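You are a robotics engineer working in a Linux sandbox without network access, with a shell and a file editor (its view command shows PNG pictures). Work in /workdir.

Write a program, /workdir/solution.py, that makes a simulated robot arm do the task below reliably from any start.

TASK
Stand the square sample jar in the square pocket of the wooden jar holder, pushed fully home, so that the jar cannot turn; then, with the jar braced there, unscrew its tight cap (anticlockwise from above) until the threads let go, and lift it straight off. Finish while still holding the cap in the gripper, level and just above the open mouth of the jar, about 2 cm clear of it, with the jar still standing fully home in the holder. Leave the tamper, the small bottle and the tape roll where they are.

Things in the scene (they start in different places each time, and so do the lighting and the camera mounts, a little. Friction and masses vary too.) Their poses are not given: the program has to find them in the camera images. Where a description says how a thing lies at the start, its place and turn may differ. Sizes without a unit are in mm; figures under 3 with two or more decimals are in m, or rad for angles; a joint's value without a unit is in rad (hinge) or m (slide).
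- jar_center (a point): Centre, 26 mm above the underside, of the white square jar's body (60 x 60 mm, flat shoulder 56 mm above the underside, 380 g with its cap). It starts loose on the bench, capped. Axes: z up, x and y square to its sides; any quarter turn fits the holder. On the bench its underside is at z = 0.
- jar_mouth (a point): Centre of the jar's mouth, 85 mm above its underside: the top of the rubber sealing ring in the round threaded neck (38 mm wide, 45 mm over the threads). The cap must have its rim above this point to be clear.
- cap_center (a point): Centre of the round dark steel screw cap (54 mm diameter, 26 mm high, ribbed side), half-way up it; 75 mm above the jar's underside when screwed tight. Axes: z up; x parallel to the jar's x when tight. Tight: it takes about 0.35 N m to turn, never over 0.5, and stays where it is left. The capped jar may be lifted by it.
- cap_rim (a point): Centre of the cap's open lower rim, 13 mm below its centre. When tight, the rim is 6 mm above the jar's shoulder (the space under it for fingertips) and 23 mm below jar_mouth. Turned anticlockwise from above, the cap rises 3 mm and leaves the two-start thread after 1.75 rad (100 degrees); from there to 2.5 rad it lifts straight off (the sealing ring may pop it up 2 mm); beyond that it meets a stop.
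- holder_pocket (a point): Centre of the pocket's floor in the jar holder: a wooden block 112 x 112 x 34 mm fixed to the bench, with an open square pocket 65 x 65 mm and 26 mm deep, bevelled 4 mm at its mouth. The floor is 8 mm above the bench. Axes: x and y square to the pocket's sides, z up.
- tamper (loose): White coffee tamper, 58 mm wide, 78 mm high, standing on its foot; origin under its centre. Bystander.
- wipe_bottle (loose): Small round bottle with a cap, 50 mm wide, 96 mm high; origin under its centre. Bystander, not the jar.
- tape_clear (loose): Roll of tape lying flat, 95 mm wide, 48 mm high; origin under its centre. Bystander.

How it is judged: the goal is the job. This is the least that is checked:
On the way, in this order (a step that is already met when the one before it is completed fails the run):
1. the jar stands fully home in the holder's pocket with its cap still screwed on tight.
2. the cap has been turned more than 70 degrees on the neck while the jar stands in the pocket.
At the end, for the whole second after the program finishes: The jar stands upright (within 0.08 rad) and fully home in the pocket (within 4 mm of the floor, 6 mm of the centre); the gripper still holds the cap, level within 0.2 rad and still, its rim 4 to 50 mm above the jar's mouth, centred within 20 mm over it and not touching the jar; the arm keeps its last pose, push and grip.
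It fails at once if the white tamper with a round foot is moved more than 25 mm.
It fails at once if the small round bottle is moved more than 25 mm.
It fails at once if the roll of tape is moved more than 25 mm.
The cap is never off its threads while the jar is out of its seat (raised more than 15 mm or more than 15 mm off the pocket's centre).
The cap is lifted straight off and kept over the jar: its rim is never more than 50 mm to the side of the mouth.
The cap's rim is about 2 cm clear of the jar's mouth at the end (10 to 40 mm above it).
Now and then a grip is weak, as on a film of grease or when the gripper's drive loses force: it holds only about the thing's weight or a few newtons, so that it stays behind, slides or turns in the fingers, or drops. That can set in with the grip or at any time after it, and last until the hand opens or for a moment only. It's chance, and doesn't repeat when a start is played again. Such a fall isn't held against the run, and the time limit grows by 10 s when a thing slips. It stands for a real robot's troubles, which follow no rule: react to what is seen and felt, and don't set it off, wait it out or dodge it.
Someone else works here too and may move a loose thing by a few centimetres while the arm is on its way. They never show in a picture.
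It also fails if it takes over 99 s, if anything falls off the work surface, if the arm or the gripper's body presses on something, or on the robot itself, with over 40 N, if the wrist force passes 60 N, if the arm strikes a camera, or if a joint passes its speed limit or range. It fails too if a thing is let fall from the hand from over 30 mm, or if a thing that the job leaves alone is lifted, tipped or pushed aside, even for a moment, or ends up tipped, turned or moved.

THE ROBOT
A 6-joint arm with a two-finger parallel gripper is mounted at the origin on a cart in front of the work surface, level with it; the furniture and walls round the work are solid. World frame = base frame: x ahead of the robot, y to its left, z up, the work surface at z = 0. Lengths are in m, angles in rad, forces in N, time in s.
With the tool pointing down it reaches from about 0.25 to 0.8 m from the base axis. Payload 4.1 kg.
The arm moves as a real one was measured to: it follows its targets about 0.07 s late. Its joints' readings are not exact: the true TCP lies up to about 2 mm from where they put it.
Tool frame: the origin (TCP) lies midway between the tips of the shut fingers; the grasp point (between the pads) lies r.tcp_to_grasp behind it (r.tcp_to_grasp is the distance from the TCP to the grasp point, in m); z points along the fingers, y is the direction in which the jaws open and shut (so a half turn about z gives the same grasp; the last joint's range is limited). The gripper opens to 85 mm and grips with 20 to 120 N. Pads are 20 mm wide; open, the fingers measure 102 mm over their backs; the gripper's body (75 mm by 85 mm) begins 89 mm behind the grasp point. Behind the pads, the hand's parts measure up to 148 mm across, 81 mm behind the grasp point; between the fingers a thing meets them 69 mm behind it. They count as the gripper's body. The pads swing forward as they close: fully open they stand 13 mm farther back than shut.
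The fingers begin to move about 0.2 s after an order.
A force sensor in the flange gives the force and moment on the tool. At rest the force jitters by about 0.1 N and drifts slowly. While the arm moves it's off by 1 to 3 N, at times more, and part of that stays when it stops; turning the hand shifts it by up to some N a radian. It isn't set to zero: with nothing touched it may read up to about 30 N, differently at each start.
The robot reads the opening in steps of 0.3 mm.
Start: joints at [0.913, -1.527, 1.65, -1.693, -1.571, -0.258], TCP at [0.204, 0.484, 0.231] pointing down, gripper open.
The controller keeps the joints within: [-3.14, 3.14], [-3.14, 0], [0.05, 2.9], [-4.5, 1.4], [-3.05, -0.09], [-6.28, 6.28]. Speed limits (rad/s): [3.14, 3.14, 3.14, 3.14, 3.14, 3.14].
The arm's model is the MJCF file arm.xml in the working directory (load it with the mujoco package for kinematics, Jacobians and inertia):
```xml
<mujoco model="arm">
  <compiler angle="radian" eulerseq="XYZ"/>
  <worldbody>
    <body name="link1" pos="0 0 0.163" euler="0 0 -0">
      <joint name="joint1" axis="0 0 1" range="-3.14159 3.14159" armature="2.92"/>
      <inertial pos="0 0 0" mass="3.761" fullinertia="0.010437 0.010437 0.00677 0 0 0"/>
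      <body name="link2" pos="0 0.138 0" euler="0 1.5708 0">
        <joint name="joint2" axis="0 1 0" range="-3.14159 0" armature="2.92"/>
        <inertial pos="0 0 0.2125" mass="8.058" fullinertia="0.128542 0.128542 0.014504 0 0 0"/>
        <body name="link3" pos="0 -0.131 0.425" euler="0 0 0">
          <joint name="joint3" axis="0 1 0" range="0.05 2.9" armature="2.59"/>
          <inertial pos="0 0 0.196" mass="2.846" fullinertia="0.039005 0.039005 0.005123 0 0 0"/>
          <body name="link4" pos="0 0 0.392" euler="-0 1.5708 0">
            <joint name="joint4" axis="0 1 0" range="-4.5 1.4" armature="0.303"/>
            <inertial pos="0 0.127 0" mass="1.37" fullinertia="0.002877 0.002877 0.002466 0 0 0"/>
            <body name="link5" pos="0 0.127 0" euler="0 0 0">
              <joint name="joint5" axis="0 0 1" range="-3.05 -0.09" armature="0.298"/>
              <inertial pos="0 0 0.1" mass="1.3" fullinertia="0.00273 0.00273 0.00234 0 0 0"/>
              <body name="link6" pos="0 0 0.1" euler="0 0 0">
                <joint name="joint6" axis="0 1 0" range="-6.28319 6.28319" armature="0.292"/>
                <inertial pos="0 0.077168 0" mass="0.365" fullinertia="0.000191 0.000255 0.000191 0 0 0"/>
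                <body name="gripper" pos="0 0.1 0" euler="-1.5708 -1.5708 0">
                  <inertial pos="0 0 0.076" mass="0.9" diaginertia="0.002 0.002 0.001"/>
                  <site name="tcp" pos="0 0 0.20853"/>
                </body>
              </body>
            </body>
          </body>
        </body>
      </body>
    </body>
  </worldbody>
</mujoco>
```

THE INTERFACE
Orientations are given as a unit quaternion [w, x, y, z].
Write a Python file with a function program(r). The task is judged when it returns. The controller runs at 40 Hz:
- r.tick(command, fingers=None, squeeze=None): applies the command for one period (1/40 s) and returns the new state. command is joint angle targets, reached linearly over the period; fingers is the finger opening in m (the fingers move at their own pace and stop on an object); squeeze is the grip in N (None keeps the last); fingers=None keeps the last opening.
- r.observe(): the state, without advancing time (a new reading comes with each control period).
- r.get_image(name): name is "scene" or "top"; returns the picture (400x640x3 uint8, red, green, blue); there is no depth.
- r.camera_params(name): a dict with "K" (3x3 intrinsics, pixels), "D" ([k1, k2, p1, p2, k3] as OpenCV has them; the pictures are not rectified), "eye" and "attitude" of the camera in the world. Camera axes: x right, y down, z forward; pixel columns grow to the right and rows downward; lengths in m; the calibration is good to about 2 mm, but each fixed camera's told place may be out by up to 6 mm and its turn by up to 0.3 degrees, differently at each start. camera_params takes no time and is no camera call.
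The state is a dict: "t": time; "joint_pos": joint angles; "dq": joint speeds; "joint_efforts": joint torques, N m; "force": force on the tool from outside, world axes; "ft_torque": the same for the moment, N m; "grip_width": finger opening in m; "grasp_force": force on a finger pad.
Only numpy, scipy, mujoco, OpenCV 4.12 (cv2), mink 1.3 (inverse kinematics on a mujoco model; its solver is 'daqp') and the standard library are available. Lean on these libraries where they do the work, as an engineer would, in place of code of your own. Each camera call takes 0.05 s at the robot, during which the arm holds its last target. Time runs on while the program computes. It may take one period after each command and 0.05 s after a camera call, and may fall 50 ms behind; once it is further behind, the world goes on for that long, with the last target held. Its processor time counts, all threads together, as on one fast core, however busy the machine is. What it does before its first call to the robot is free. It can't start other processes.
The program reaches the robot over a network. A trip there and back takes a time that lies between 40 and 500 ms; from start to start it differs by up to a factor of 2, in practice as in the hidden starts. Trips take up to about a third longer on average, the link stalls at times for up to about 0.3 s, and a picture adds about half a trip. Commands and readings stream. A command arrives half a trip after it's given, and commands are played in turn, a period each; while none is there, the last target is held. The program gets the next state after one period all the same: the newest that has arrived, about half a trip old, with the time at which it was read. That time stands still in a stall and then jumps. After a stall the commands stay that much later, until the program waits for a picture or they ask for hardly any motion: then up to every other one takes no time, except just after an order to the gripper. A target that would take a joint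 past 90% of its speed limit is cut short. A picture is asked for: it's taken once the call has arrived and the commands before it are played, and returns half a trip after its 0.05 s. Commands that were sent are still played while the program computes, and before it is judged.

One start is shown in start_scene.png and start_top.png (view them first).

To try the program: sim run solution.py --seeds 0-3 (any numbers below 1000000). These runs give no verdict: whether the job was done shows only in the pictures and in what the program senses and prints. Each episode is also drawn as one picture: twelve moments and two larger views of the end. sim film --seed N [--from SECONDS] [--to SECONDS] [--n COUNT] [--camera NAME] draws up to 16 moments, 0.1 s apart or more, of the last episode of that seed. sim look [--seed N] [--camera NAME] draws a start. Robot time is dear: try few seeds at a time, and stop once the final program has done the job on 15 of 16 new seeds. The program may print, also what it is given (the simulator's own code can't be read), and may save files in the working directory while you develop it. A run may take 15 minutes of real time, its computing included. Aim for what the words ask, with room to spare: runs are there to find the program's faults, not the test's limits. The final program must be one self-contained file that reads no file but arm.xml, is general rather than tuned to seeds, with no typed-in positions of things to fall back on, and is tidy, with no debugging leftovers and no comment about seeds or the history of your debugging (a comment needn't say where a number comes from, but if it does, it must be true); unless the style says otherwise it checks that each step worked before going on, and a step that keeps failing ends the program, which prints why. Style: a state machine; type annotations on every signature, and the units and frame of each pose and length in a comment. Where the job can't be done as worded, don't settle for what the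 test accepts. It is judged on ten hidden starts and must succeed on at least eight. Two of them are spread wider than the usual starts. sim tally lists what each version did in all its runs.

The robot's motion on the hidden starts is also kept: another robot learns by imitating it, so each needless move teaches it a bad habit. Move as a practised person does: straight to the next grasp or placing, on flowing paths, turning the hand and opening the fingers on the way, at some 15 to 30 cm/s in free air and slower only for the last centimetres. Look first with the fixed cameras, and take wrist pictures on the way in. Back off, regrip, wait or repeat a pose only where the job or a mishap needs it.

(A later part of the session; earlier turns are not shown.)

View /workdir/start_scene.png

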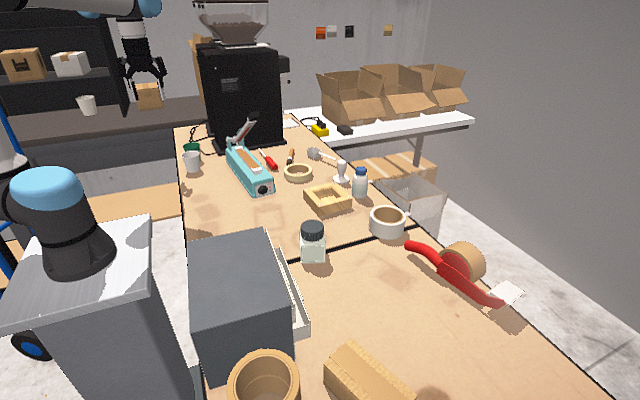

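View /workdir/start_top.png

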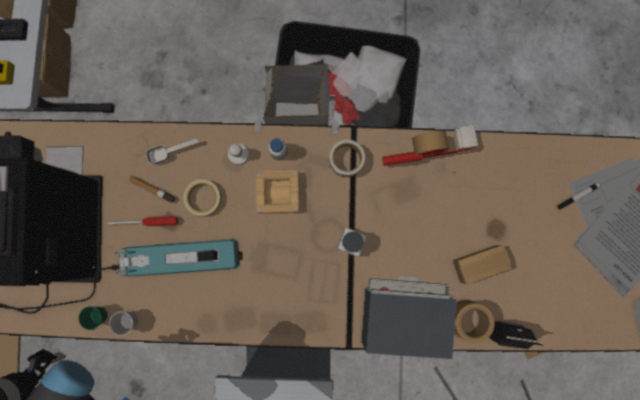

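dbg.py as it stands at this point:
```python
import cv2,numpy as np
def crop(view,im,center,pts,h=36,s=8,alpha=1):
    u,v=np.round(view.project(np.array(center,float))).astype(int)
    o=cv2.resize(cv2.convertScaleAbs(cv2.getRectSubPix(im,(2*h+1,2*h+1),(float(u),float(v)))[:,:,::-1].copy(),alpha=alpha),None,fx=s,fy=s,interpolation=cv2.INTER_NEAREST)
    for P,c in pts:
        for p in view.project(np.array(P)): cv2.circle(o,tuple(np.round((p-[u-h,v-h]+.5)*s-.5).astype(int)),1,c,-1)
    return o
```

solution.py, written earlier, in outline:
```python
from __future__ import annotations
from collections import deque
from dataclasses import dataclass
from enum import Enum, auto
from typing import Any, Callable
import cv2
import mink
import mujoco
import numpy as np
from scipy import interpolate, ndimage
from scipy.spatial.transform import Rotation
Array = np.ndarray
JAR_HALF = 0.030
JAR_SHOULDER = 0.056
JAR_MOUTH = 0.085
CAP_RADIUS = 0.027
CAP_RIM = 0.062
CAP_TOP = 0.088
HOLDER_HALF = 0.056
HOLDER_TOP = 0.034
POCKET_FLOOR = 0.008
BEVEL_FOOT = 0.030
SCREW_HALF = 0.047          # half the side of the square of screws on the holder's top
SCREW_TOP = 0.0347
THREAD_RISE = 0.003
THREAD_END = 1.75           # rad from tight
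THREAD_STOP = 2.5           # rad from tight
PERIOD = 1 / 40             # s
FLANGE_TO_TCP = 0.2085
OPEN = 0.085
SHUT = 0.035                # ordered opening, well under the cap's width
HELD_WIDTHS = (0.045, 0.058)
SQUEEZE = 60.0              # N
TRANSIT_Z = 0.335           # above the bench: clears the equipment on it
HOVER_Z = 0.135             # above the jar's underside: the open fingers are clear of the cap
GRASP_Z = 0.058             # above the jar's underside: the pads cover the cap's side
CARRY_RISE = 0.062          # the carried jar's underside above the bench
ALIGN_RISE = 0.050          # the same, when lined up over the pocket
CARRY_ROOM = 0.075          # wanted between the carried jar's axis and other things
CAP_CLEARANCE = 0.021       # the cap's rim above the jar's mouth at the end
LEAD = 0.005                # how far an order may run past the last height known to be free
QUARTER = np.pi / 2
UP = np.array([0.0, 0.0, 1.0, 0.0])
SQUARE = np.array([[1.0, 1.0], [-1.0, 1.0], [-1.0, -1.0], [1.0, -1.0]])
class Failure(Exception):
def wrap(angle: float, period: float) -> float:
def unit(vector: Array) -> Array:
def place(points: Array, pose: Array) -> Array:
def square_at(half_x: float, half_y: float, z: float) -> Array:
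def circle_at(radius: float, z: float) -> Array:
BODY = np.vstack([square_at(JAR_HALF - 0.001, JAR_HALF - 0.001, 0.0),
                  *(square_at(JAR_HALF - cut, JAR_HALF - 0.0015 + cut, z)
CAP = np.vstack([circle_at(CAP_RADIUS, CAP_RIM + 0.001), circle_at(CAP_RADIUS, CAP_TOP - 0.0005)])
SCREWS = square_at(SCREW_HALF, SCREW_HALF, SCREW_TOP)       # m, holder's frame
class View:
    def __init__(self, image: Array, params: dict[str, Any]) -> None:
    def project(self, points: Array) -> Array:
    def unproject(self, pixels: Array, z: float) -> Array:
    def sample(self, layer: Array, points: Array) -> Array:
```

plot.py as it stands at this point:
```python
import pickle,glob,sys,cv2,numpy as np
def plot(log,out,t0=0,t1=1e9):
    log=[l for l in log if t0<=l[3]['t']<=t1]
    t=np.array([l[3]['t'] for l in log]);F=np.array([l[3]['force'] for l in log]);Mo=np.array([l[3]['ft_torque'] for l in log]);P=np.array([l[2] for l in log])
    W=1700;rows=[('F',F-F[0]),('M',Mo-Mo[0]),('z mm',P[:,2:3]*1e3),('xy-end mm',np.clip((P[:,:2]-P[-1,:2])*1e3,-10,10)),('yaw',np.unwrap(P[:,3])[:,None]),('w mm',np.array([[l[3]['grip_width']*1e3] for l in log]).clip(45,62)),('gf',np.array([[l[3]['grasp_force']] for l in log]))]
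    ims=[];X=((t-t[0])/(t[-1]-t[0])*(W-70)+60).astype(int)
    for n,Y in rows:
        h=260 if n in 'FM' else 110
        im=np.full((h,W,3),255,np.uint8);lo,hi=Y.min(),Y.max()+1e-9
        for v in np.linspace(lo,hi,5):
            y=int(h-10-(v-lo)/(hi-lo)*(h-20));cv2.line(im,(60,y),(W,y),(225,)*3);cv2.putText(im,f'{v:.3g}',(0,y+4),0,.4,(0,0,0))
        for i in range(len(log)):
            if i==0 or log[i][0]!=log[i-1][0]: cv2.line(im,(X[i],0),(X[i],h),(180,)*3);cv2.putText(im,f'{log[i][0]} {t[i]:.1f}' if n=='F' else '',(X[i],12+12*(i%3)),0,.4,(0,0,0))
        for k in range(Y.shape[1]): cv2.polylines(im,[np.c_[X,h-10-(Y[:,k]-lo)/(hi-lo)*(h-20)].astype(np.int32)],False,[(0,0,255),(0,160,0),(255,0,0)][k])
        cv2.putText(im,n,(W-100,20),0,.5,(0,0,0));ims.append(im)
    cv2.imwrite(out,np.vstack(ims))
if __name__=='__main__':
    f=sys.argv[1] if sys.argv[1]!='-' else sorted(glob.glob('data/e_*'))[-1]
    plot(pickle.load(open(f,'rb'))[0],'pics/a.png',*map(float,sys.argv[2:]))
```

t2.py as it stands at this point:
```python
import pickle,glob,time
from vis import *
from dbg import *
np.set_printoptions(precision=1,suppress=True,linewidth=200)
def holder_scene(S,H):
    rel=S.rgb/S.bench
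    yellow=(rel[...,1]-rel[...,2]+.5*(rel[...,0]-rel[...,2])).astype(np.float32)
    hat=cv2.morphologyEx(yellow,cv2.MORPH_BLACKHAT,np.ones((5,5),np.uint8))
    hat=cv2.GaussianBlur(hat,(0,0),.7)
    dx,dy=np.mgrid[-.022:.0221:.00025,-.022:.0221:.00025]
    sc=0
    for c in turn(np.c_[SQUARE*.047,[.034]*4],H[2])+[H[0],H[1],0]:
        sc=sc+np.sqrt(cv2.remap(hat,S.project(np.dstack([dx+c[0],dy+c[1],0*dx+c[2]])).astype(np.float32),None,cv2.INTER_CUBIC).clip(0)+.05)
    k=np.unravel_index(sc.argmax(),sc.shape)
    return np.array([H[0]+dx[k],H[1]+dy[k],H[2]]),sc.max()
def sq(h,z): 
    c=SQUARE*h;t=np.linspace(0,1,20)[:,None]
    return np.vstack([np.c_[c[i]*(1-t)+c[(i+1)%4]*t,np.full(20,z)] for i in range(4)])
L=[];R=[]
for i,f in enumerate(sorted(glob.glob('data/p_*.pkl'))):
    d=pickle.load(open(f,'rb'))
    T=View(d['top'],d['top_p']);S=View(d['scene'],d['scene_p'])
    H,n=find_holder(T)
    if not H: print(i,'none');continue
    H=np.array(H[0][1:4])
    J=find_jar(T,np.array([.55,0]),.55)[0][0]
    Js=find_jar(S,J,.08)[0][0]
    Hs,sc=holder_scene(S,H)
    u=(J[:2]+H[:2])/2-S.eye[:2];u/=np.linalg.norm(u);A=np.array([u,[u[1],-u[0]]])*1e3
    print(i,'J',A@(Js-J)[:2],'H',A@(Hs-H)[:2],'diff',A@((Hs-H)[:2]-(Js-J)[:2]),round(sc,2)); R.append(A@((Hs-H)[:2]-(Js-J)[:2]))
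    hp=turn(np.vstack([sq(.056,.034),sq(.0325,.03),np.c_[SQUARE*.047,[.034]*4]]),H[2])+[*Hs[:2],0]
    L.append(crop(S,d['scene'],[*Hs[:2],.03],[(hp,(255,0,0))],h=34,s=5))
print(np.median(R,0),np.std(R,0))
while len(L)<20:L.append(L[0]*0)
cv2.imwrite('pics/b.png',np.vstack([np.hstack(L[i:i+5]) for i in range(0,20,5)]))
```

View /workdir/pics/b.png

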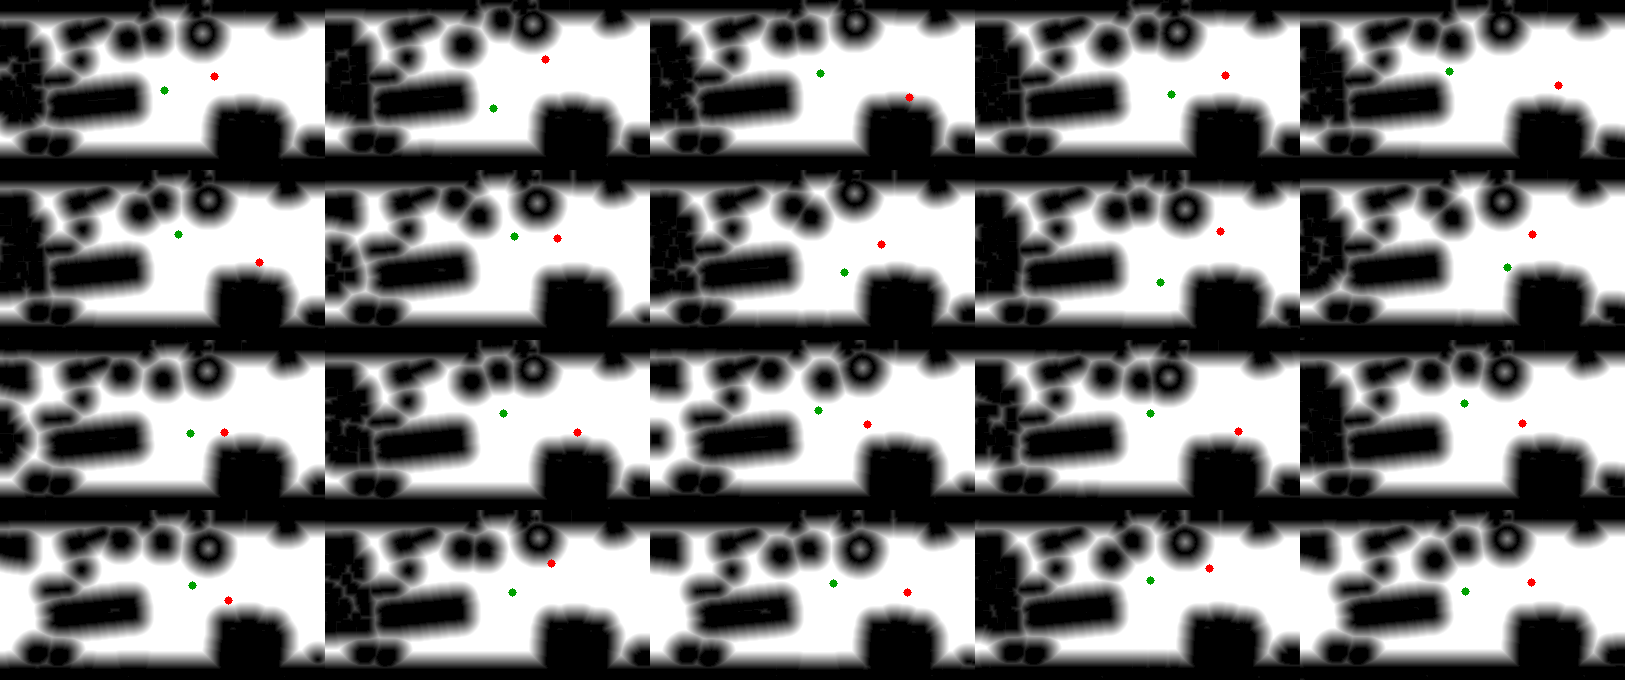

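```bash
cd /workdir; cat > wrap.py <<'E'

import pickle as _pk, time as _tm
_program=program
_G={'tag':'','job':None}
def _tagged(name):
    f=getattr(Job,name)
    def g(self):
        _G['tag']=name;_G['job']=self;_G['seq'].append(f"{name}@{self.arm.state['t']:.1f}")
        return f(self)
    setattr(Job,name,g)
for _s in State:
    if hasattr(Job,_s.name.lower()): _tagged(_s.name.lower())
class _Rec:
    def __init__(s,r): s.r=r;s.log=[];s.pics=[]
    def __getattr__(s,k): return getattr(s.r,k)
    def tick(s,q,f=None,sq=None):
        st=s.r.tick(q,f,sq);a=_G['job'].arm
        s.log.append([_G['tag'],a.pose.copy(),None,st]);return st
    def get_image(s,n):
        im=s.r.get_image(n);j=_G['job']
        s.pics.append((_G['tag'],n,im,s.r.camera_params(n),j.arm.pose.copy(),{k:np.copy(v) for k,v in vars(j).items() if isinstance(v,(np.ndarray,float))}));return im
def program(r):
    _G['seq']=[];rec=_Rec(r)
    try: _program(rec)
    finally:
        a=_G['job'].arm
        for l in rec.log: a.state=l[3];l[2]=a.measured
        name=f'data/r_{_tm.time()%100000:09.3f}.pkl'
        _pk.dump((rec.log,rec.pics),open(name,'wb'));print(name,' '.join(_G['seq']))
E
cat solution.py wrap.py > dev.py; sim run dev.py --seeds 1-4
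```

```text
seed 1: ran (18.24 s, 0.28 s of it while the program computed)
  peaks (forces smoothed over 0.04 s; joint_speed as a share of its limit): {'wrist_N': 10.95, 'joint_speed': 0.4}
  printed:
    ALIGN Sighting(pose=array([ 0.5250122 , -0.01821051,  0.05      ,  0.45256649]), cap=0.563771142947905, body=0.8252614905603244) 1.4 -0.2 -0.005378575229481153
    data/r_22620.436.pkl survey@0.0 approach@0.9 aim@5.0 grasp@6.5 carry@7.6 align@9.3 insert@9.8 unscrew@12.2 lift_cap@14.8 check@15.9
seed 2: ran (20.83 s, 0.3 s of it while the program computed)
  peaks (forces smoothed over 0.04 s; joint_speed as a share of its limit): {'wrist_N': 14.25, 'joint_speed': 0.41}
  printed:
    ALIGN Sighting(pose=array([ 0.57700279, -0.03594041,  0.05      , -0.41485781]), cap=0.5879716783403074, body=0.9203642693255468) 6.1 -1.5 0.0052213242592551445
     11.3 s: the jar has slid 3 mm down in the fingers
    data/r_22624.863.pkl survey@0.0 approach@0.9 aim@5.4 grasp@7.0 carry@8.2 align@10.6 insert@11.3 unscrew@14.7 lift_cap@17.3 check@18.4
seed 3: ran (18.74 s, 0.32 s of it while the program computed)
  peaks (forces smoothed over 0.04 s; joint_speed as a share of its limit): {'wrist_N': 10.46, 'joint_speed': 0.41}
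  printed:
    ALIGN Sighting(pose=array([ 0.49740345, -0.13560056,  0.05      ,  0.06150856]), cap=0.6222811160484694, body=0.9499963913202883) 1.3 1.6 0.021879139644641388
    data/r_22620.559.pkl survey@0.0 approach@0.8 aim@5.3 grasp@6.9 carry@8.0 align@9.8 insert@10.4 unscrew@12.8 lift_cap@15.3 check@16.4
seed 4: ran (20.98 s, 0.29 s of it while the program computed)
  peaks (forces smoothed over 0.04 s; joint_speed as a share of its limit): {'wrist_N': 10.04, 'joint_speed': 0.41}
  printed:
    ALIGN Sighting(pose=array([ 0.59332421,  0.05120731,  0.05      , -0.40265956]), cap=0.5894021797359498, body=0.9413397287138843) 3.5 -0.8 -0.022704803389262285
    data/r_22624.077.pkl survey@0.0 approach@1.1 aim@5.6 grasp@7.5 carry@8.7 align@11.4 insert@12.1 unscrew@14.7 lift_cap@17.3 check@18.4
seed 1 drawn, picture: /workdir/pics/film_28_1.png
seed 2 drawn, picture: /workdir/pics/film_28_2.png
seed 3 drawn, picture: /workdir/pics/film_28_3.png
seed 4 drawn, picture: /workdir/pics/film_28_4.png
4 run
```

```bash
cd /workdir; cat > plot2.py <<'E'
import pickle,sys,cv2,numpy as np,glob
def panel(f,tags,W=850):
    log,pics=pickle.load(open(f,'rb'))
    i0=[i for i,l in enumerate(log) if l[0] in tags][0];log=log[i0:]
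    t=np.array([l[3]['t'] for l in log]);F=np.array([l[3]['force'] for l in log]);Mo=np.array([l[3]['ft_torque'] for l in log]);P=np.array([l[2] for l in log])
    rows=[('F',F-F[0],150),('Mxy',(Mo-Mo[0])[:,:2],80),('Mz',(Mo-Mo[0])[:,2:],90),('z',P[:,2:3]*1e3,70),('yaw',P[:,3:],50),('w/gf',np.array([[l[3]['grip_width']*1e3,l[3]['grasp_force']] for l in log]),60)]
    ims=[];X=((t-t[0])/(t[-1]-t[0])*(W-60)+50).astype(int)
    for n,Y,h in rows:
        im=np.full((h,W,3),255,np.uint8);lo,hi=Y.min(),Y.max()+1e-9
        for v in np.linspace(lo,hi,5 if h>100 else 3):
            y=int(h-6-(v-lo)/(hi-lo)*(h-12));cv2.line(im,(50,y),(W,y),(225,)*3);cv2.putText(im,f'{v:.3g}',(0,y+4),0,.38,(0,0,0))
        c=0
        for i in range(len(log)):
            if i==0 or log[i][0]!=log[i-1][0]: c+=1;cv2.line(im,(X[i],0),(X[i],h),(180,)*3);cv2.putText(im,f'{log[i][0]} {t[i]:.1f}' if n=='F' else '',(X[i],12+12*(c%3)),0,.38,(0,0,0))
        for k in range(Y.shape[1]): cv2.polylines(im,[np.c_[X,h-6-(Y[:,k]-lo)/(hi-lo)*(h-12)].astype(np.int32)],False,[(0,0,255),(0,160,0),(255,0,0)][k])
        cv2.putText(im,n+(' '+f[7:16] if n=='z' else ''),(W-130,14),0,.45,(0,0,0));ims.append(im)
    return np.vstack(ims)
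fs=[glob.glob(f'data/r_{a}*')[0] for a in sys.argv[2:]]
L=[panel(f,[sys.argv[1]],1700 if len(fs)<3 else 850) for f in fs]
if len(L)>2:
    if len(L)%2:L.append(L[0]*0)
    L=[np.hstack(L[i:i+2]) for i in range(0,len(L),2)]
cv2.imwrite('pics/a.png',np.vstack(L))
E
python plot2.py grasp 22620.436 22624.863 22620.559 22624.077
cat > pp.py <<'E'
import pickle,sys,glob
from solution import *
from dbg import crop
rows=[]
for a in sys.argv[1:]:
    log,pics=pickle.load(open(glob.glob(f'data/r_{a}*')[0],'rb'));L=[]
    for tag,n,im,p,pose,v in pics:
        if tag=='survey': continue
        o=crop(View(im,p),im,pose[:3]-[0,0,.02],[],h=42,s=4);cv2.putText(o,tag,(4,14),0,.5,(0,0,255));L.append(o)
    for i in range(0,len(L),5): rows.append(np.hstack((L[i:i+5]+[L[0]*0]*5)[:5]))
cv2.imwrite('pics/b.png',np.vstack(rows))
E
python pp.py 22620.436 22624.863 22620.559 22624.077
```

View /workdir/pics/a.png

View /workdir/pics/b.png

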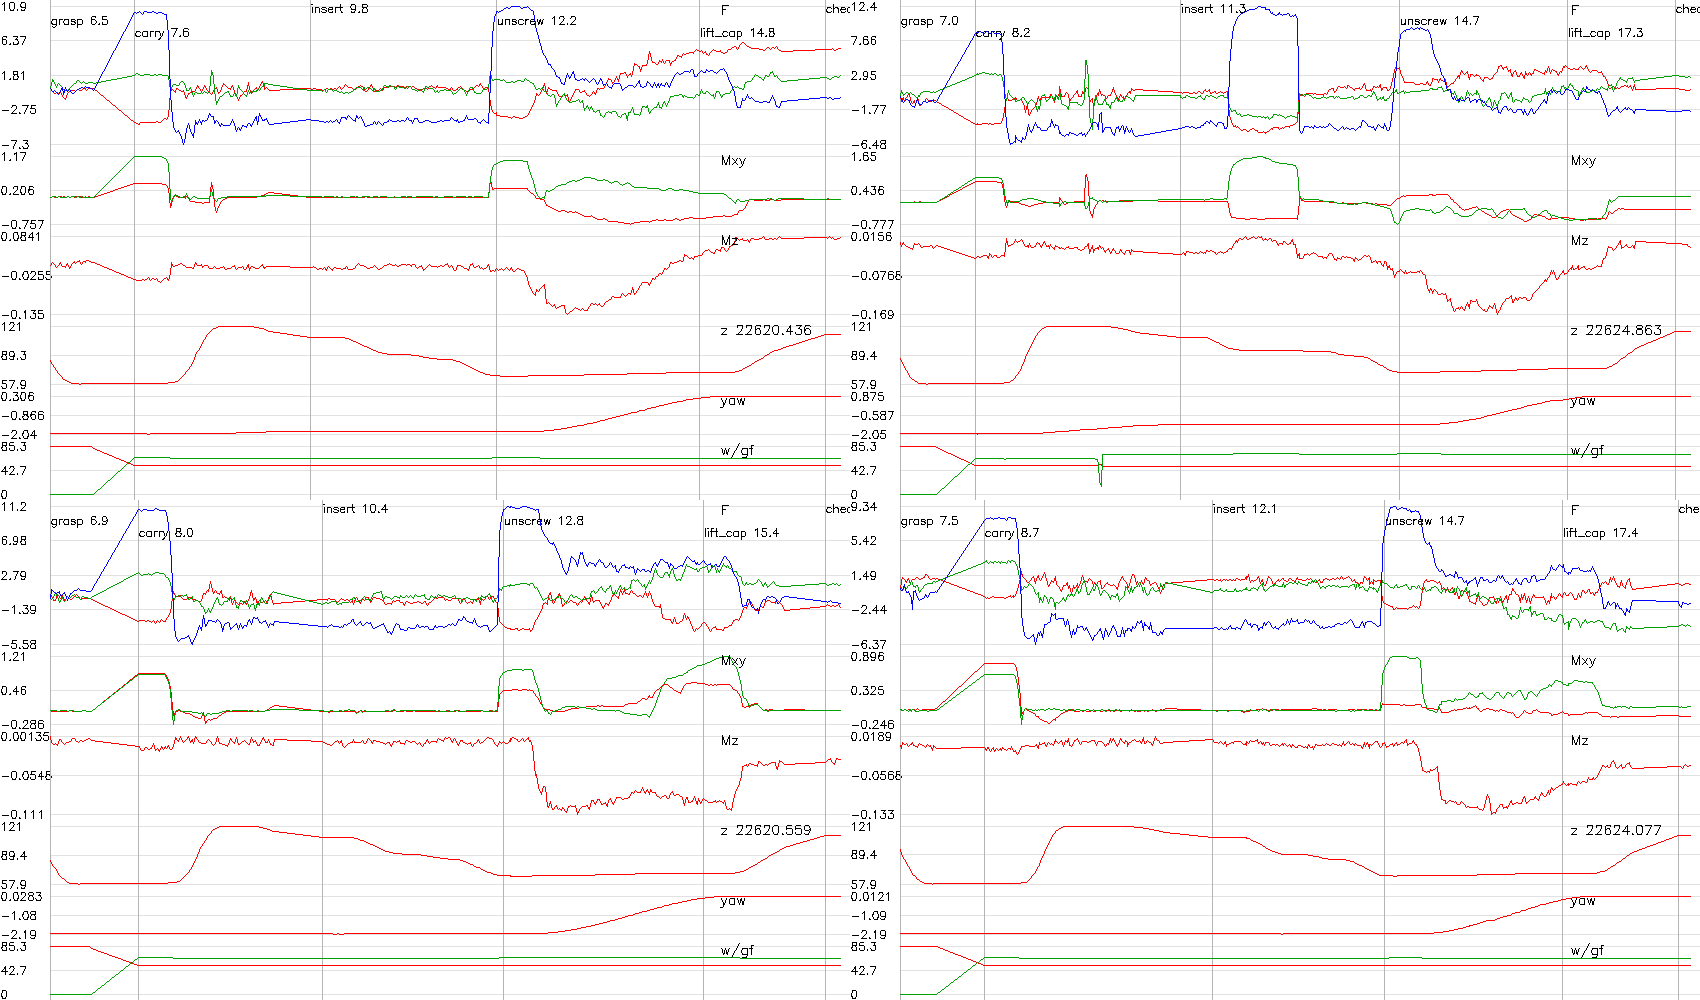

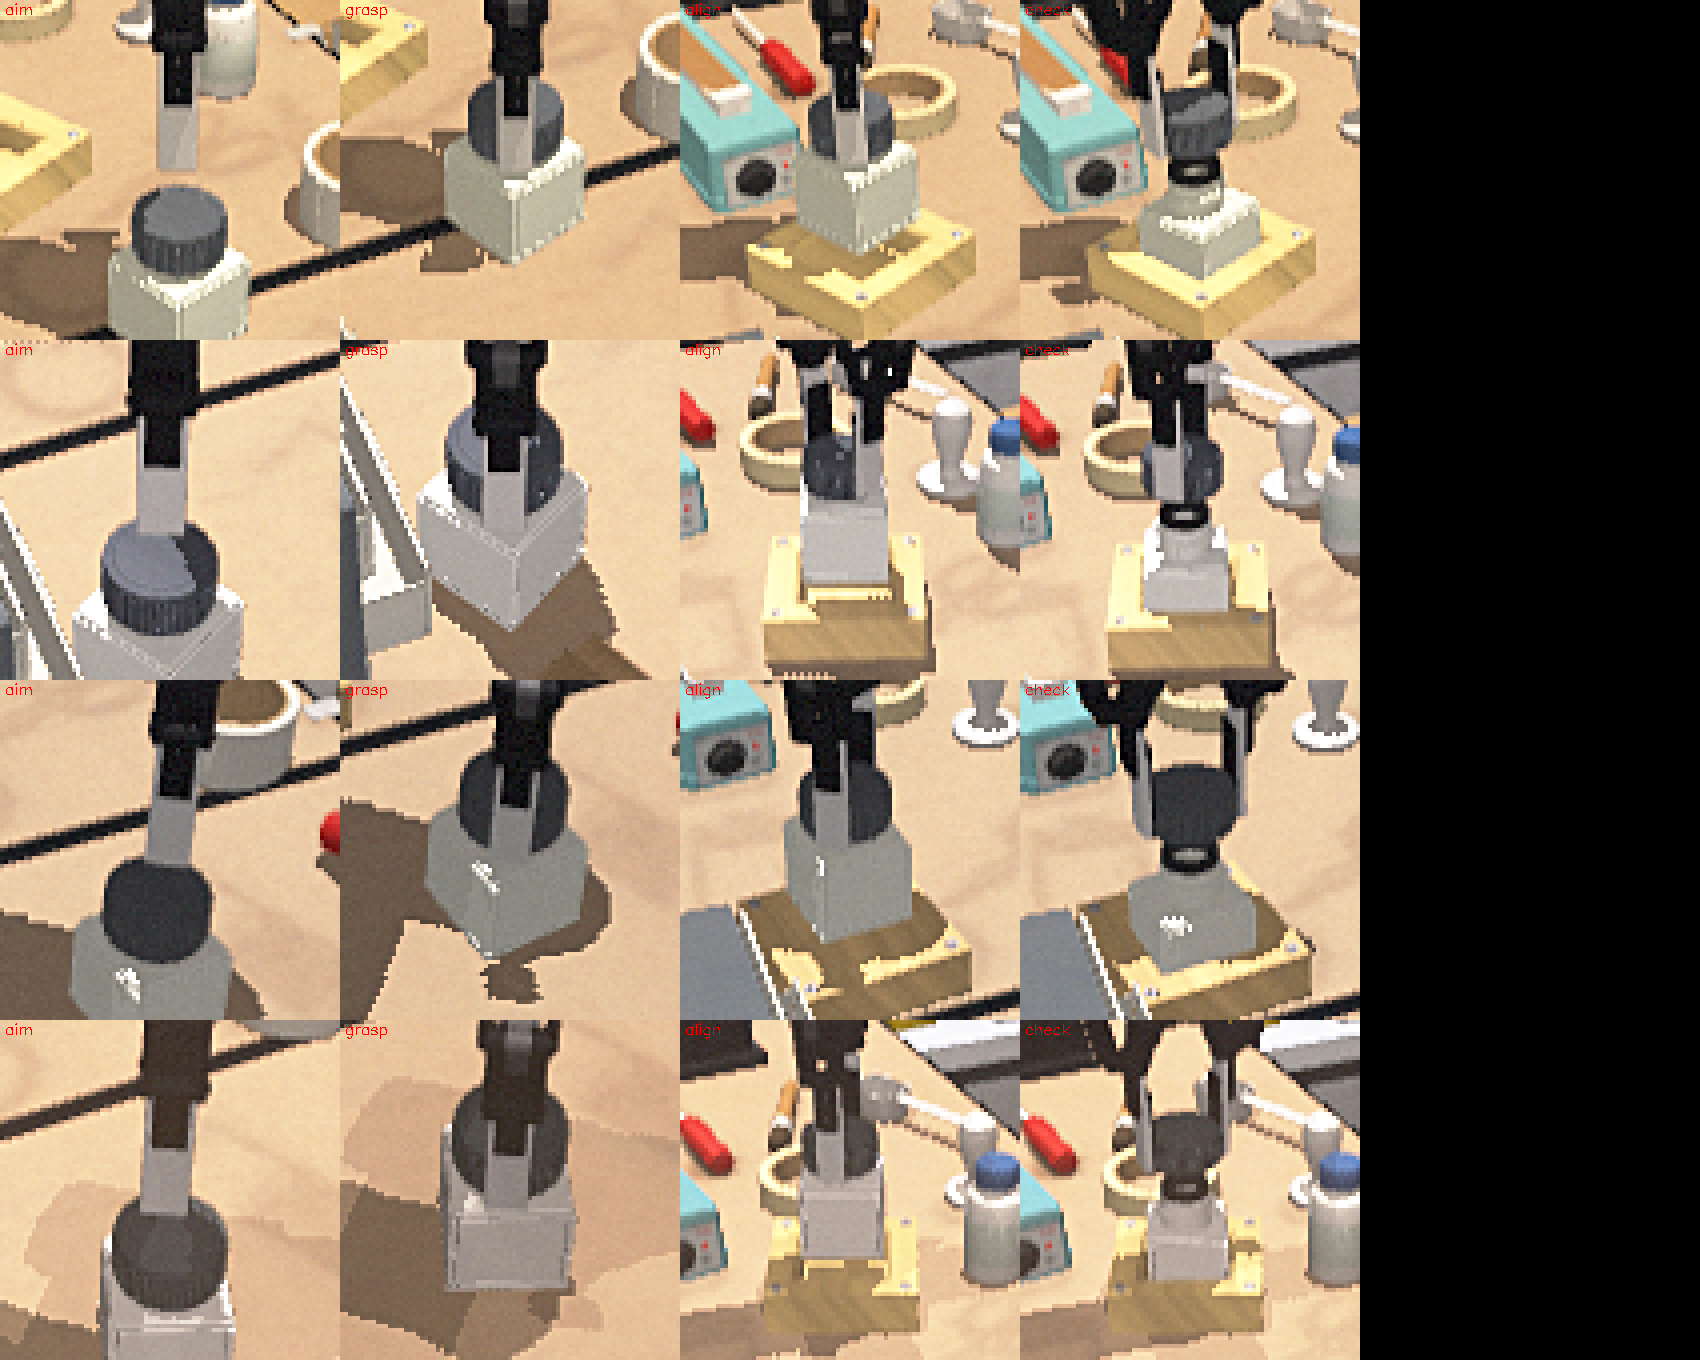

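```bash
cd /workdir; cat > inj.py <<'E'

def _unscrew(self):
    arm=self.arm;z0=self.pocket[2];p=arm.pose.copy()
    arm.follow(curve([p,p+.004*UP]),.02);arm.wait(.6);f0=arm.wrench;k=0
    while arm.wrench[2]-f0[2]<36 and arm.pose[2]>z0-.012:
        arm.step(arm.pose-UP*.002/40);k+=1
        if k%12==0: print('press',round((arm.measured[2]-z0)*1e3,1),round((arm.pose[2]-z0)*1e3,1),(arm.wrench-f0).round(1)[:3],round(arm.state['grip_width']*1e3,1))
    p[2]=z0+.0008;arm.follow(curve([arm.pose,p]),.02);arm.wait(.6);print((arm.wrench-f0).round(2));k=0;y0=p[3];left=10
    while left and arm.pose[3]-y0<3.2:
        arm.step(arm.pose+[0,0,(arm.pose[3]-y0<1.75)*.003/1.75*.8/40,.8/40]);k+=1
        if k%6==0 or arm.measured[3]-y0>2.45: print('turn',round(arm.measured[3]-y0,2),round(arm.pose[3]-y0,2),(arm.wrench-f0).round(2))
        if f0[5]-arm.wrench[5]>.55: break
    for i in range(6): arm.wait(.1);print('hold',round(arm.measured[3]-y0,2),(arm.wrench-f0).round(2))
    arm.follow(curve([arm.pose,arm.pose-[0,0,0,.45]]),.1);arm.wait(.5);print((arm.wrench-f0).round(2))
    return State.LIFT_CAP
Job.unscrew=_unscrew
E
cat solution.py inj.py wrap.py > dev.py; sim run dev.py --seeds 0
```

```text
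seed 0: ran (29.8 s, 0.28 s of it while the program computed)
  peaks (forces smoothed over 0.04 s; joint_speed as a share of its limit): {'wrist_N': 46.22, 'joint_speed': 0.28}
  printed:
    ALIGN Sighting(pose=array([ 0.44513105, -0.01712473,  0.05      , -0.50347891]), cap=0.4262918816733354, body=0.8175669820191397) -2.3 -1.5 0.015014614904835577
    press 2.9 2.6 [-0.  -0.  -0.1] 50.1
    press 2.7 2.0 [-0.2 -0.2  0.1] 50.1
    press 2.1 1.4 [-0.3 -0.2  0.1] 50.1
    press 1.5 0.8 [0.1 0.2 0.1] 50.1
    press 0.9 0.2 [0.  0.5 0.1] 50.1
    press 0.4 -0.4 [-0.4  0.4  0.4] 50.1
    press 0.0 -1.0 [-1.3  1.3  5.9] 50.1
    press -0.2 -1.6 [-2.6  1.2 12.8] 50.1
    press -0.7 -2.2 [-3.2  1.3 14.7] 50.1
    press -1.2 -2.8 [-3.6  1.1 15.2] 50.1
    press -1.7 -3.4 [-3.9  1.6 16.7] 50.1
    press -2.3 -4.0 [-4.1  1.5 18.1] 50.1
    press -2.6 -4.6 [-5.3  2.  25.6] 50.1
    press -2.7 -5.2 [-7.1  2.9 33. ] 50.1
    [-0.04  0.51  0.06  0.02 -0.    0.01]
    turn 0.0 0.12 [ 0.18  0.57  0.22  0.02 -0.    0.  ]
    turn -0.0 0.24 [ 0.14  0.54  0.31  0.02 -0.01  0.  ]
    turn 0.0 0.36 [ 0.22  0.62  0.15  0.02 -0.    0.  ]
    turn 0.08 0.48 [ 1.79 -1.15 -0.51 -0.52 -0.43 -0.09]
    turn 0.2 0.6 [ 0.81 -1.28  0.25 -0.7  -0.28 -0.11]
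    turn 0.32 0.72 [ 0.96 -1.58  0.1  -1.03 -0.21 -0.13]
    turn 0.44 0.84 [ 1.82 -0.71  0.8  -1.03 -0.31 -0.13]
    turn 0.56 0.96 [ 2.07  0.19  0.63 -0.89 -0.35 -0.12]
    turn 0.69 1.08 [ 1.32  1.3   0.58 -0.87 -0.33 -0.13]
    turn 0.78 1.2 [ 0.65  1.61  0.57 -0.88 -0.26 -0.13]
    turn 0.91 1.32 [ 0.43  1.54  0.75 -0.97 -0.22 -0.13]
    turn 1.04 1.44 [ 1.18  1.84  1.44 -1.04 -0.27 -0.12]
    turn 1.16 1.56 [-0.16  3.07  0.8  -0.78 -0.2  -0.11]
    turn 1.28 1.68 [ 0.35  3.4   0.14 -0.75 -0.31 -0.11]
    turn 1.41 1.8 [ 0.22  4.39  0.19 -0.66 -0.38 -0.11]
    turn 1.53 1.92 [-0.72  4.55  0.27 -0.67 -0.37 -0.11]
    turn 1.63 2.04 [-1.9   5.13  0.36 -0.41 -0.23 -0.09]
    turn 1.74 2.16 [-1.96  5.61  2.05 -0.34 -0.28 -0.08]
    turn 1.87 2.28 [-2.19  6.37  4.83 -0.22 -0.24 -0.06]
    turn 2.0 2.4 [-3.74  5.22  5.09 -0.42 -0.17 -0.06]
    turn 2.12 2.52 [-4.06  6.27  4.65 -0.34 -0.29 -0.06]
    turn 2.22 2.64 [-2.92  5.85  4.69 -0.33 -0.46 -0.06]
    turn 2.33 2.76 [-3.58  6.25  4.97 -0.19 -0.47 -0.05]
    turn 2.47 2.86 [-3.88  6.31  4.51 -0.02 -0.48 -0.04]
    turn 2.48 2.88 [-4.7   6.41  4.4  -0.   -0.48 -0.05]
    turn 2.5 2.9 [-5.3   6.21  4.6  -0.   -0.48 -0.04]
    turn 2.52 2.92 [-5.32  6.32  4.83  0.01 -0.47 -0.05]
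    turn 2.54 2.94 [-5.01  6.46  4.79  0.04 -0.47 -0.04]
    turn 2.56 2.96 [-4.73  6.82  4.67  0.05 -0.46 -0.04]
    turn 2.58 2.98 [-4.63  6.83  4.67  0.02 -0.43 -0.04]
    turn 2.59 3.0 [-4.61  6.54  4.74 -0.04 -0.41 -0.05]
    turn 2.59 3.02 [-4.4   6.26  4.61 -0.09 -0.39 -0.05]
    turn 2.64 3.04 [-4.68  5.76  4.7  -0.17 -0.39 -0.06]
    turn 2.66 3.06 [-4.61  5.64  4.69 -0.2  -0.49 -0.09]
    turn 2.68 3.08 [-4.49  5.23  4.61 -0.26 -0.6  -0.16]
    turn 2.7 3.1 [-3.84  4.51  4.8  -0.49 -0.73 -0.26]
    turn 2.72 3.12 [-3.81  2.78  5.3  -0.94 -0.79 -0.36]
    turn 2.73 3.14 [-3.58  1.04  6.34 -1.46 -0.87 -0.44]
    turn 2.75 3.16 [-3.7  -0.36  7.2  -1.86 -0.97 -0.5 ]
    turn 2.77 3.18 [-3.67 -1.28  7.62 -2.17 -1.   -0.63]
    hold 2.79 [-4.58 -1.78  6.52 -2.32 -0.89 -1.27]
    hold 2.79 [-4.58 -1.78  6.52 -2.32 -0.89 -1.27]
    hold 3.02 [-10.43  -3.27   9.28  -2.46   0.91  -2.1 ]
    hold 3.03 [-6.66 -3.91  4.27 -2.75 -0.34 -1.01]
    hold 3.04 [-6.35 -3.59  4.   -2.58 -0.57 -1.03]
    hold 3.11 [-6.5  -4.63  5.46 -2.83 -0.34 -3.  ]
    [-11.7    7.85  27.01   0.31   1.18  -0.11]
    data/r_22764.598.pkl survey@0.0 approach@1.1 aim@5.3 grasp@7.0 carry@8.2 align@10.2 insert@11.0 unscrew@13.6 lift_cap@26.0 check@26.9
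seed 0 drawn, picture: /workdir/pics/film_29_0.png
1 run
```

```bash
cd /workdir; cat > t4.py <<'E'
import pickle,glob
from solution import *
np.set_printoptions(precision=2,suppress=True,linewidth=220)
def cap_height(scene,pose):
    points,normals=scene.outline(place(CAP,pose))
    across=np.r_[scene.bearing(pose)[1],0]
    rises=np.arange(-.024,.03,.001)
    sc=[]
    for side in np.arange(-.004,.0041,.001):
        px=scene.project(points+side*across+rises[:,None,None]*UP[:3])
        step=sample(scene.light,px+normals*.8)-sample(scene.light,px-normals*.8)
        sc.append(np.clip(step/.2,-1,1).mean(1))
    sc=np.max(sc,0);return rises[sc.argmax()],sc.max(),sc[::3]
for f in sorted(glob.glob('data/r_*')):
    log,pics=pickle.load(open(f,'rb'))
    for tag,n,im,p,pose,v in pics:
        if tag in('check','align'):
            S=View(im,p);g=np.r_[v['holder'][:2],pose[2]-v['hang'],v['holder'][3]]
            s=find_jar(S,g,6);h=refine_jar(S,np.r_[g[:2],POCKET_FLOOR,g[3]])
            print(f[7:16],tag,'hang hyp',np.array([s.cap,s.body]),(s.pose-g)[:2]*1e3,cap_height(S,g))
E
python t4.py
```

```text
22620.436 align hang hyp [0.56 0.83] [-0.25 -1.39] (np.float64(-0.0059999999999999845), np.float32(0.6031031), array([ 0.17,  0.09, -0.03, -0.01,  0.14,  0.52,  0.6 ,  0.57,  0.59,  0.51,  0.32,  0.28,  0.29,  0.22,  0.14,  0.08,  0.03,  0.11], dtype=float32))
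22620.436 check hang hyp [0.42 0.36] [ -2.48 -42.49] (np.float64(-0.024), np.float32(0.37859952), array([ 0.38,  0.31,  0.3 ,  0.05,  0.07,  0.27,  0.24,  0.22,  0.17,  0.28,  0.13,  0.06,  0.08,  0.18,  0.19,  0.07, -0.1 , -0.03], dtype=float32))
22620.559 align hang hyp [0.62 0.95] [-1.92 -0.79] (np.float64(-0.002999999999999982), np.float32(0.6289606), array([0.06, 0.06, 0.12, 0.2 , 0.29, 0.33, 0.44, 0.63, 0.61, 0.6 , 0.37, 0.29, 0.22, 0.19, 0.17, 0.14, 0.1 , 0.07], dtype=float32))
22620.559 check hang hyp [0.56 0.18] [ 3.31 -2.4 ] (np.float64(-0.00099999999999998), np.float32(0.7314917), array([0.28, 0.37, 0.42, 0.26, 0.18, 0.2 , 0.45, 0.71, 0.73, 0.62, 0.39, 0.34, 0.34, 0.33, 0.27, 0.22, 0.26, 0.34], dtype=float32))
22624.077 align hang hyp [0.59 0.94] [-0.41 -3.58] (np.float64(-0.002999999999999982), np.float32(0.67980725), array([0.1 , 0.1 , 0.08, 0.09, 0.16, 0.26, 0.44, 0.68, 0.67, 0.6 , 0.38, 0.3 , 0.26, 0.28, 0.23, 0.17, 0.01, 0.11], dtype=float32))
22624.077 check hang hyp [0.31 0.74] [-11.87 -33.75] (np.float64(0.0010000000000000217), np.float32(0.69855195), array([0.4 , 0.47, 0.48, 0.24, 0.23, 0.33, 0.35, 0.53, 0.69, 0.66, 0.51, 0.35, 0.32, 0.33, 0.36, 0.39, 0.42, 0.39], dtype=float32))
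22624.863 align hang hyp [0.59 0.92] [-0.88 -6.25] (np.float64(-0.0059999999999999845), np.float32(0.5550086), array([0.29, 0.26, 0.34, 0.45, 0.44, 0.41, 0.56, 0.52, 0.5 , 0.31, 0.27, 0.31, 0.34, 0.35, 0.31, 0.32, 0.27, 0.25], dtype=float32))
22624.863 check hang hyp [0.34 0.59] [-15.76 -32.9 ] (np.float64(-0.018999999999999996), np.float32(0.4577113), array([0.32, 0.41, 0.44, 0.2 , 0.18, 0.34, 0.37, 0.31, 0.29, 0.27, 0.3 , 0.28, 0.27, 0.24, 0.18, 0.1 , 0.06, 0.09], dtype=float32))
22764.598 align hang hyp [0.43 0.82] [1.91 1.98] (np.float64(0.0020000000000000226), np.float32(0.39708593), array([0.11, 0.11, 0.13, 0.15, 0.15, 0.14, 0.17, 0.2 , 0.37, 0.39, 0.27, 0.16, 0.25, 0.27, 0.3 , 0.17, 0.18, 0.24], dtype=float32))
22764.598 check hang hyp [0.29 0.7 ] [ -6.67 -33.59] (np.float64(-0.0059999999999999845), np.float32(0.49698538), array([ 0.29,  0.35,  0.43,  0.32,  0.2 ,  0.25,  0.5 ,  0.43,  0.25,  0.27,  0.23,  0.12,  0.2 ,  0.26,  0.21,  0.04, -0.04,  0.12], dtype=float32))
```

```bash
cd /workdir; cat > t4.py <<'E'
import pickle,glob
from solution import *
np.set_printoptions(precision=2,suppress=True,linewidth=220)
FINGERS=[np.vstack([square_at(.005,.011,z) for z in (.003,.07)])+[s*.031,0,0] for s in(-1,1)]
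def cap_height(scene,pose,hand):
    mask=np.ones(scene.light.shape,np.float32)
    mouth=np.vstack([circle_at(.02,JAR_MOUTH+POCKET_FLOOR+d) for d in(0,-.005)])+[*pose[:2],0]
    for shape in [mouth]+[place(f,np.r_[pose[:2],hand[2:]]) for f in FINGERS]:
        cv2.fillConvexPoly(mask,cv2.convexHull(np.round(scene.project(shape)).astype(np.int32)),0)
    points,normals=scene.outline(place(CAP,pose))
    across=np.r_[scene.bearing(pose)[1],0]
    rises=np.arange(-.024,.03,.001)
    sc=[]
    for side in np.arange(-.004,.0041,.001):
        px=scene.project(points+side*across+rises[:,None,None]*UP[:3])
        step=sample(scene.light,px+normals*.8)-sample(scene.light,px-normals*.8)
        w=sample(mask,px)*np.abs(normals[:,1])
        sc.append((np.clip(step/.2,-1,1)*w).sum(1)/w.sum(1))
    sc=np.max(sc,0);return round(rises[sc.argmax()]*1e3),round(float(sc.max()),2),sc[::3].astype(float)
for f in sorted(glob.glob('data/r_*')):
    log,pics=pickle.load(open(f,'rb'))
    for tag,n,im,p,pose,v in pics:
        if tag in('check',):
            S=View(im,p);g=np.r_[v['holder'][:2],pose[2]-v['hang'],v['holder'][3]]
            print(f[7:16],tag,*cap_height(S,g,pose))
log,pics=pickle.load(open('data/r_22624.863.pkl','rb'))
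for l in log:
    if 9.6<l[3]['t']<10.2: print(round(l[3]['t'],2),round(l[3]['grip_width']*1e3,1),round(l[3]['grasp_force'],1),l[3]['force'].round(1))
E
python t4.py
```

```text
22620.436 check -1 0.98 [ 0.49 -0.02 -0.36 -0.28 -0.17 -0.21 -0.15  0.87  0.96  0.65  0.16 -0.12 -0.13  0.11  0.15 -0.11 -0.26 -0.12]
22620.559 check -1 1.0 [ 0.14  0.06 -0.01 -0.04 -0.02 -0.03  0.26  0.99  1.    0.78  0.06 -0.07 -0.04 -0.02 -0.09 -0.32 -0.21 -0.04]
22624.077 check 0 0.96 [ 0.25  0.19  0.11  0.08  0.02 -0.05  0.13  0.81  0.96  0.66  0.22 -0.07 -0.08 -0.06  0.02  0.06  0.1   0.07]
22624.863 check -3 0.87 [ 0.31  0.28  0.26  0.33  0.3   0.47  0.66  0.87  0.78  0.57  0.2   0.18  0.19  0.17  0.2   0.23  0.05 -0.03]
22764.598 check -5 0.87 [ 0.19  0.06  0.09  0.16  0.23  0.38  0.83  0.73  0.64  0.59  0.15  0.05  0.23  0.32  0.09 -0.33 -0.45 -0.02]
9.62 50.1 62.8 [ -2.1  -4.1 -14. ]
9.62 50.1 62.8 [ -2.1  -4.1 -14. ]
9.62 50.1 62.8 [ -2.1  -4.1 -14. ]
9.62 50.1 62.8 [ -2.1  -4.1 -14. ]
9.62 50.1 62.8 [ -2.1  -4.1 -14. ]
9.74 50.1 62.8 [ -0.6  -4.1 -14.3]
9.77 50.1 62.8 [ -1.4  -4.4 -14.1]
9.8 50.1 62.8 [ -1.4  -4.5 -13.9]
9.82 50.1 62.8 [ -0.8  -4.4 -14.4]
9.85 50.1 62.8 [ -1.2  -3.6 -14. ]
9.88 50.1 62.8 [ -0.5   1.7 -14.4]
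9.88 50.1 62.8 [ -0.2   1.6 -14.1]
9.91 50.1 62.8 [ -0.5  -0.8 -13.7]
9.93 50.1 62.8 [ -2.2  -5.9 -13.6]
9.97 50.1 62.8 [ -1.7  -7.8 -12.9]
10.0 50.1 62.8 [ -2.8  -5.  -12.6]
10.03 50.1 61.5 [ -1.8  -3.2 -12.5]
10.05 50.1 60.5 [ -1.1  -4.  -12.8]
10.07 50.4 54.9 [ -1.4  -4.4 -13.5]
10.09 52.1 21.6 [ -0.5  -4.3 -11.4]
10.11 52.8 14.0 [ -1.3  -4.4 -11.2]
10.13 49.4 70.0 [ -1.1  -4.4 -13.9]
10.18 49.4 69.8 [ -1.4  -3.6 -13.2]
```

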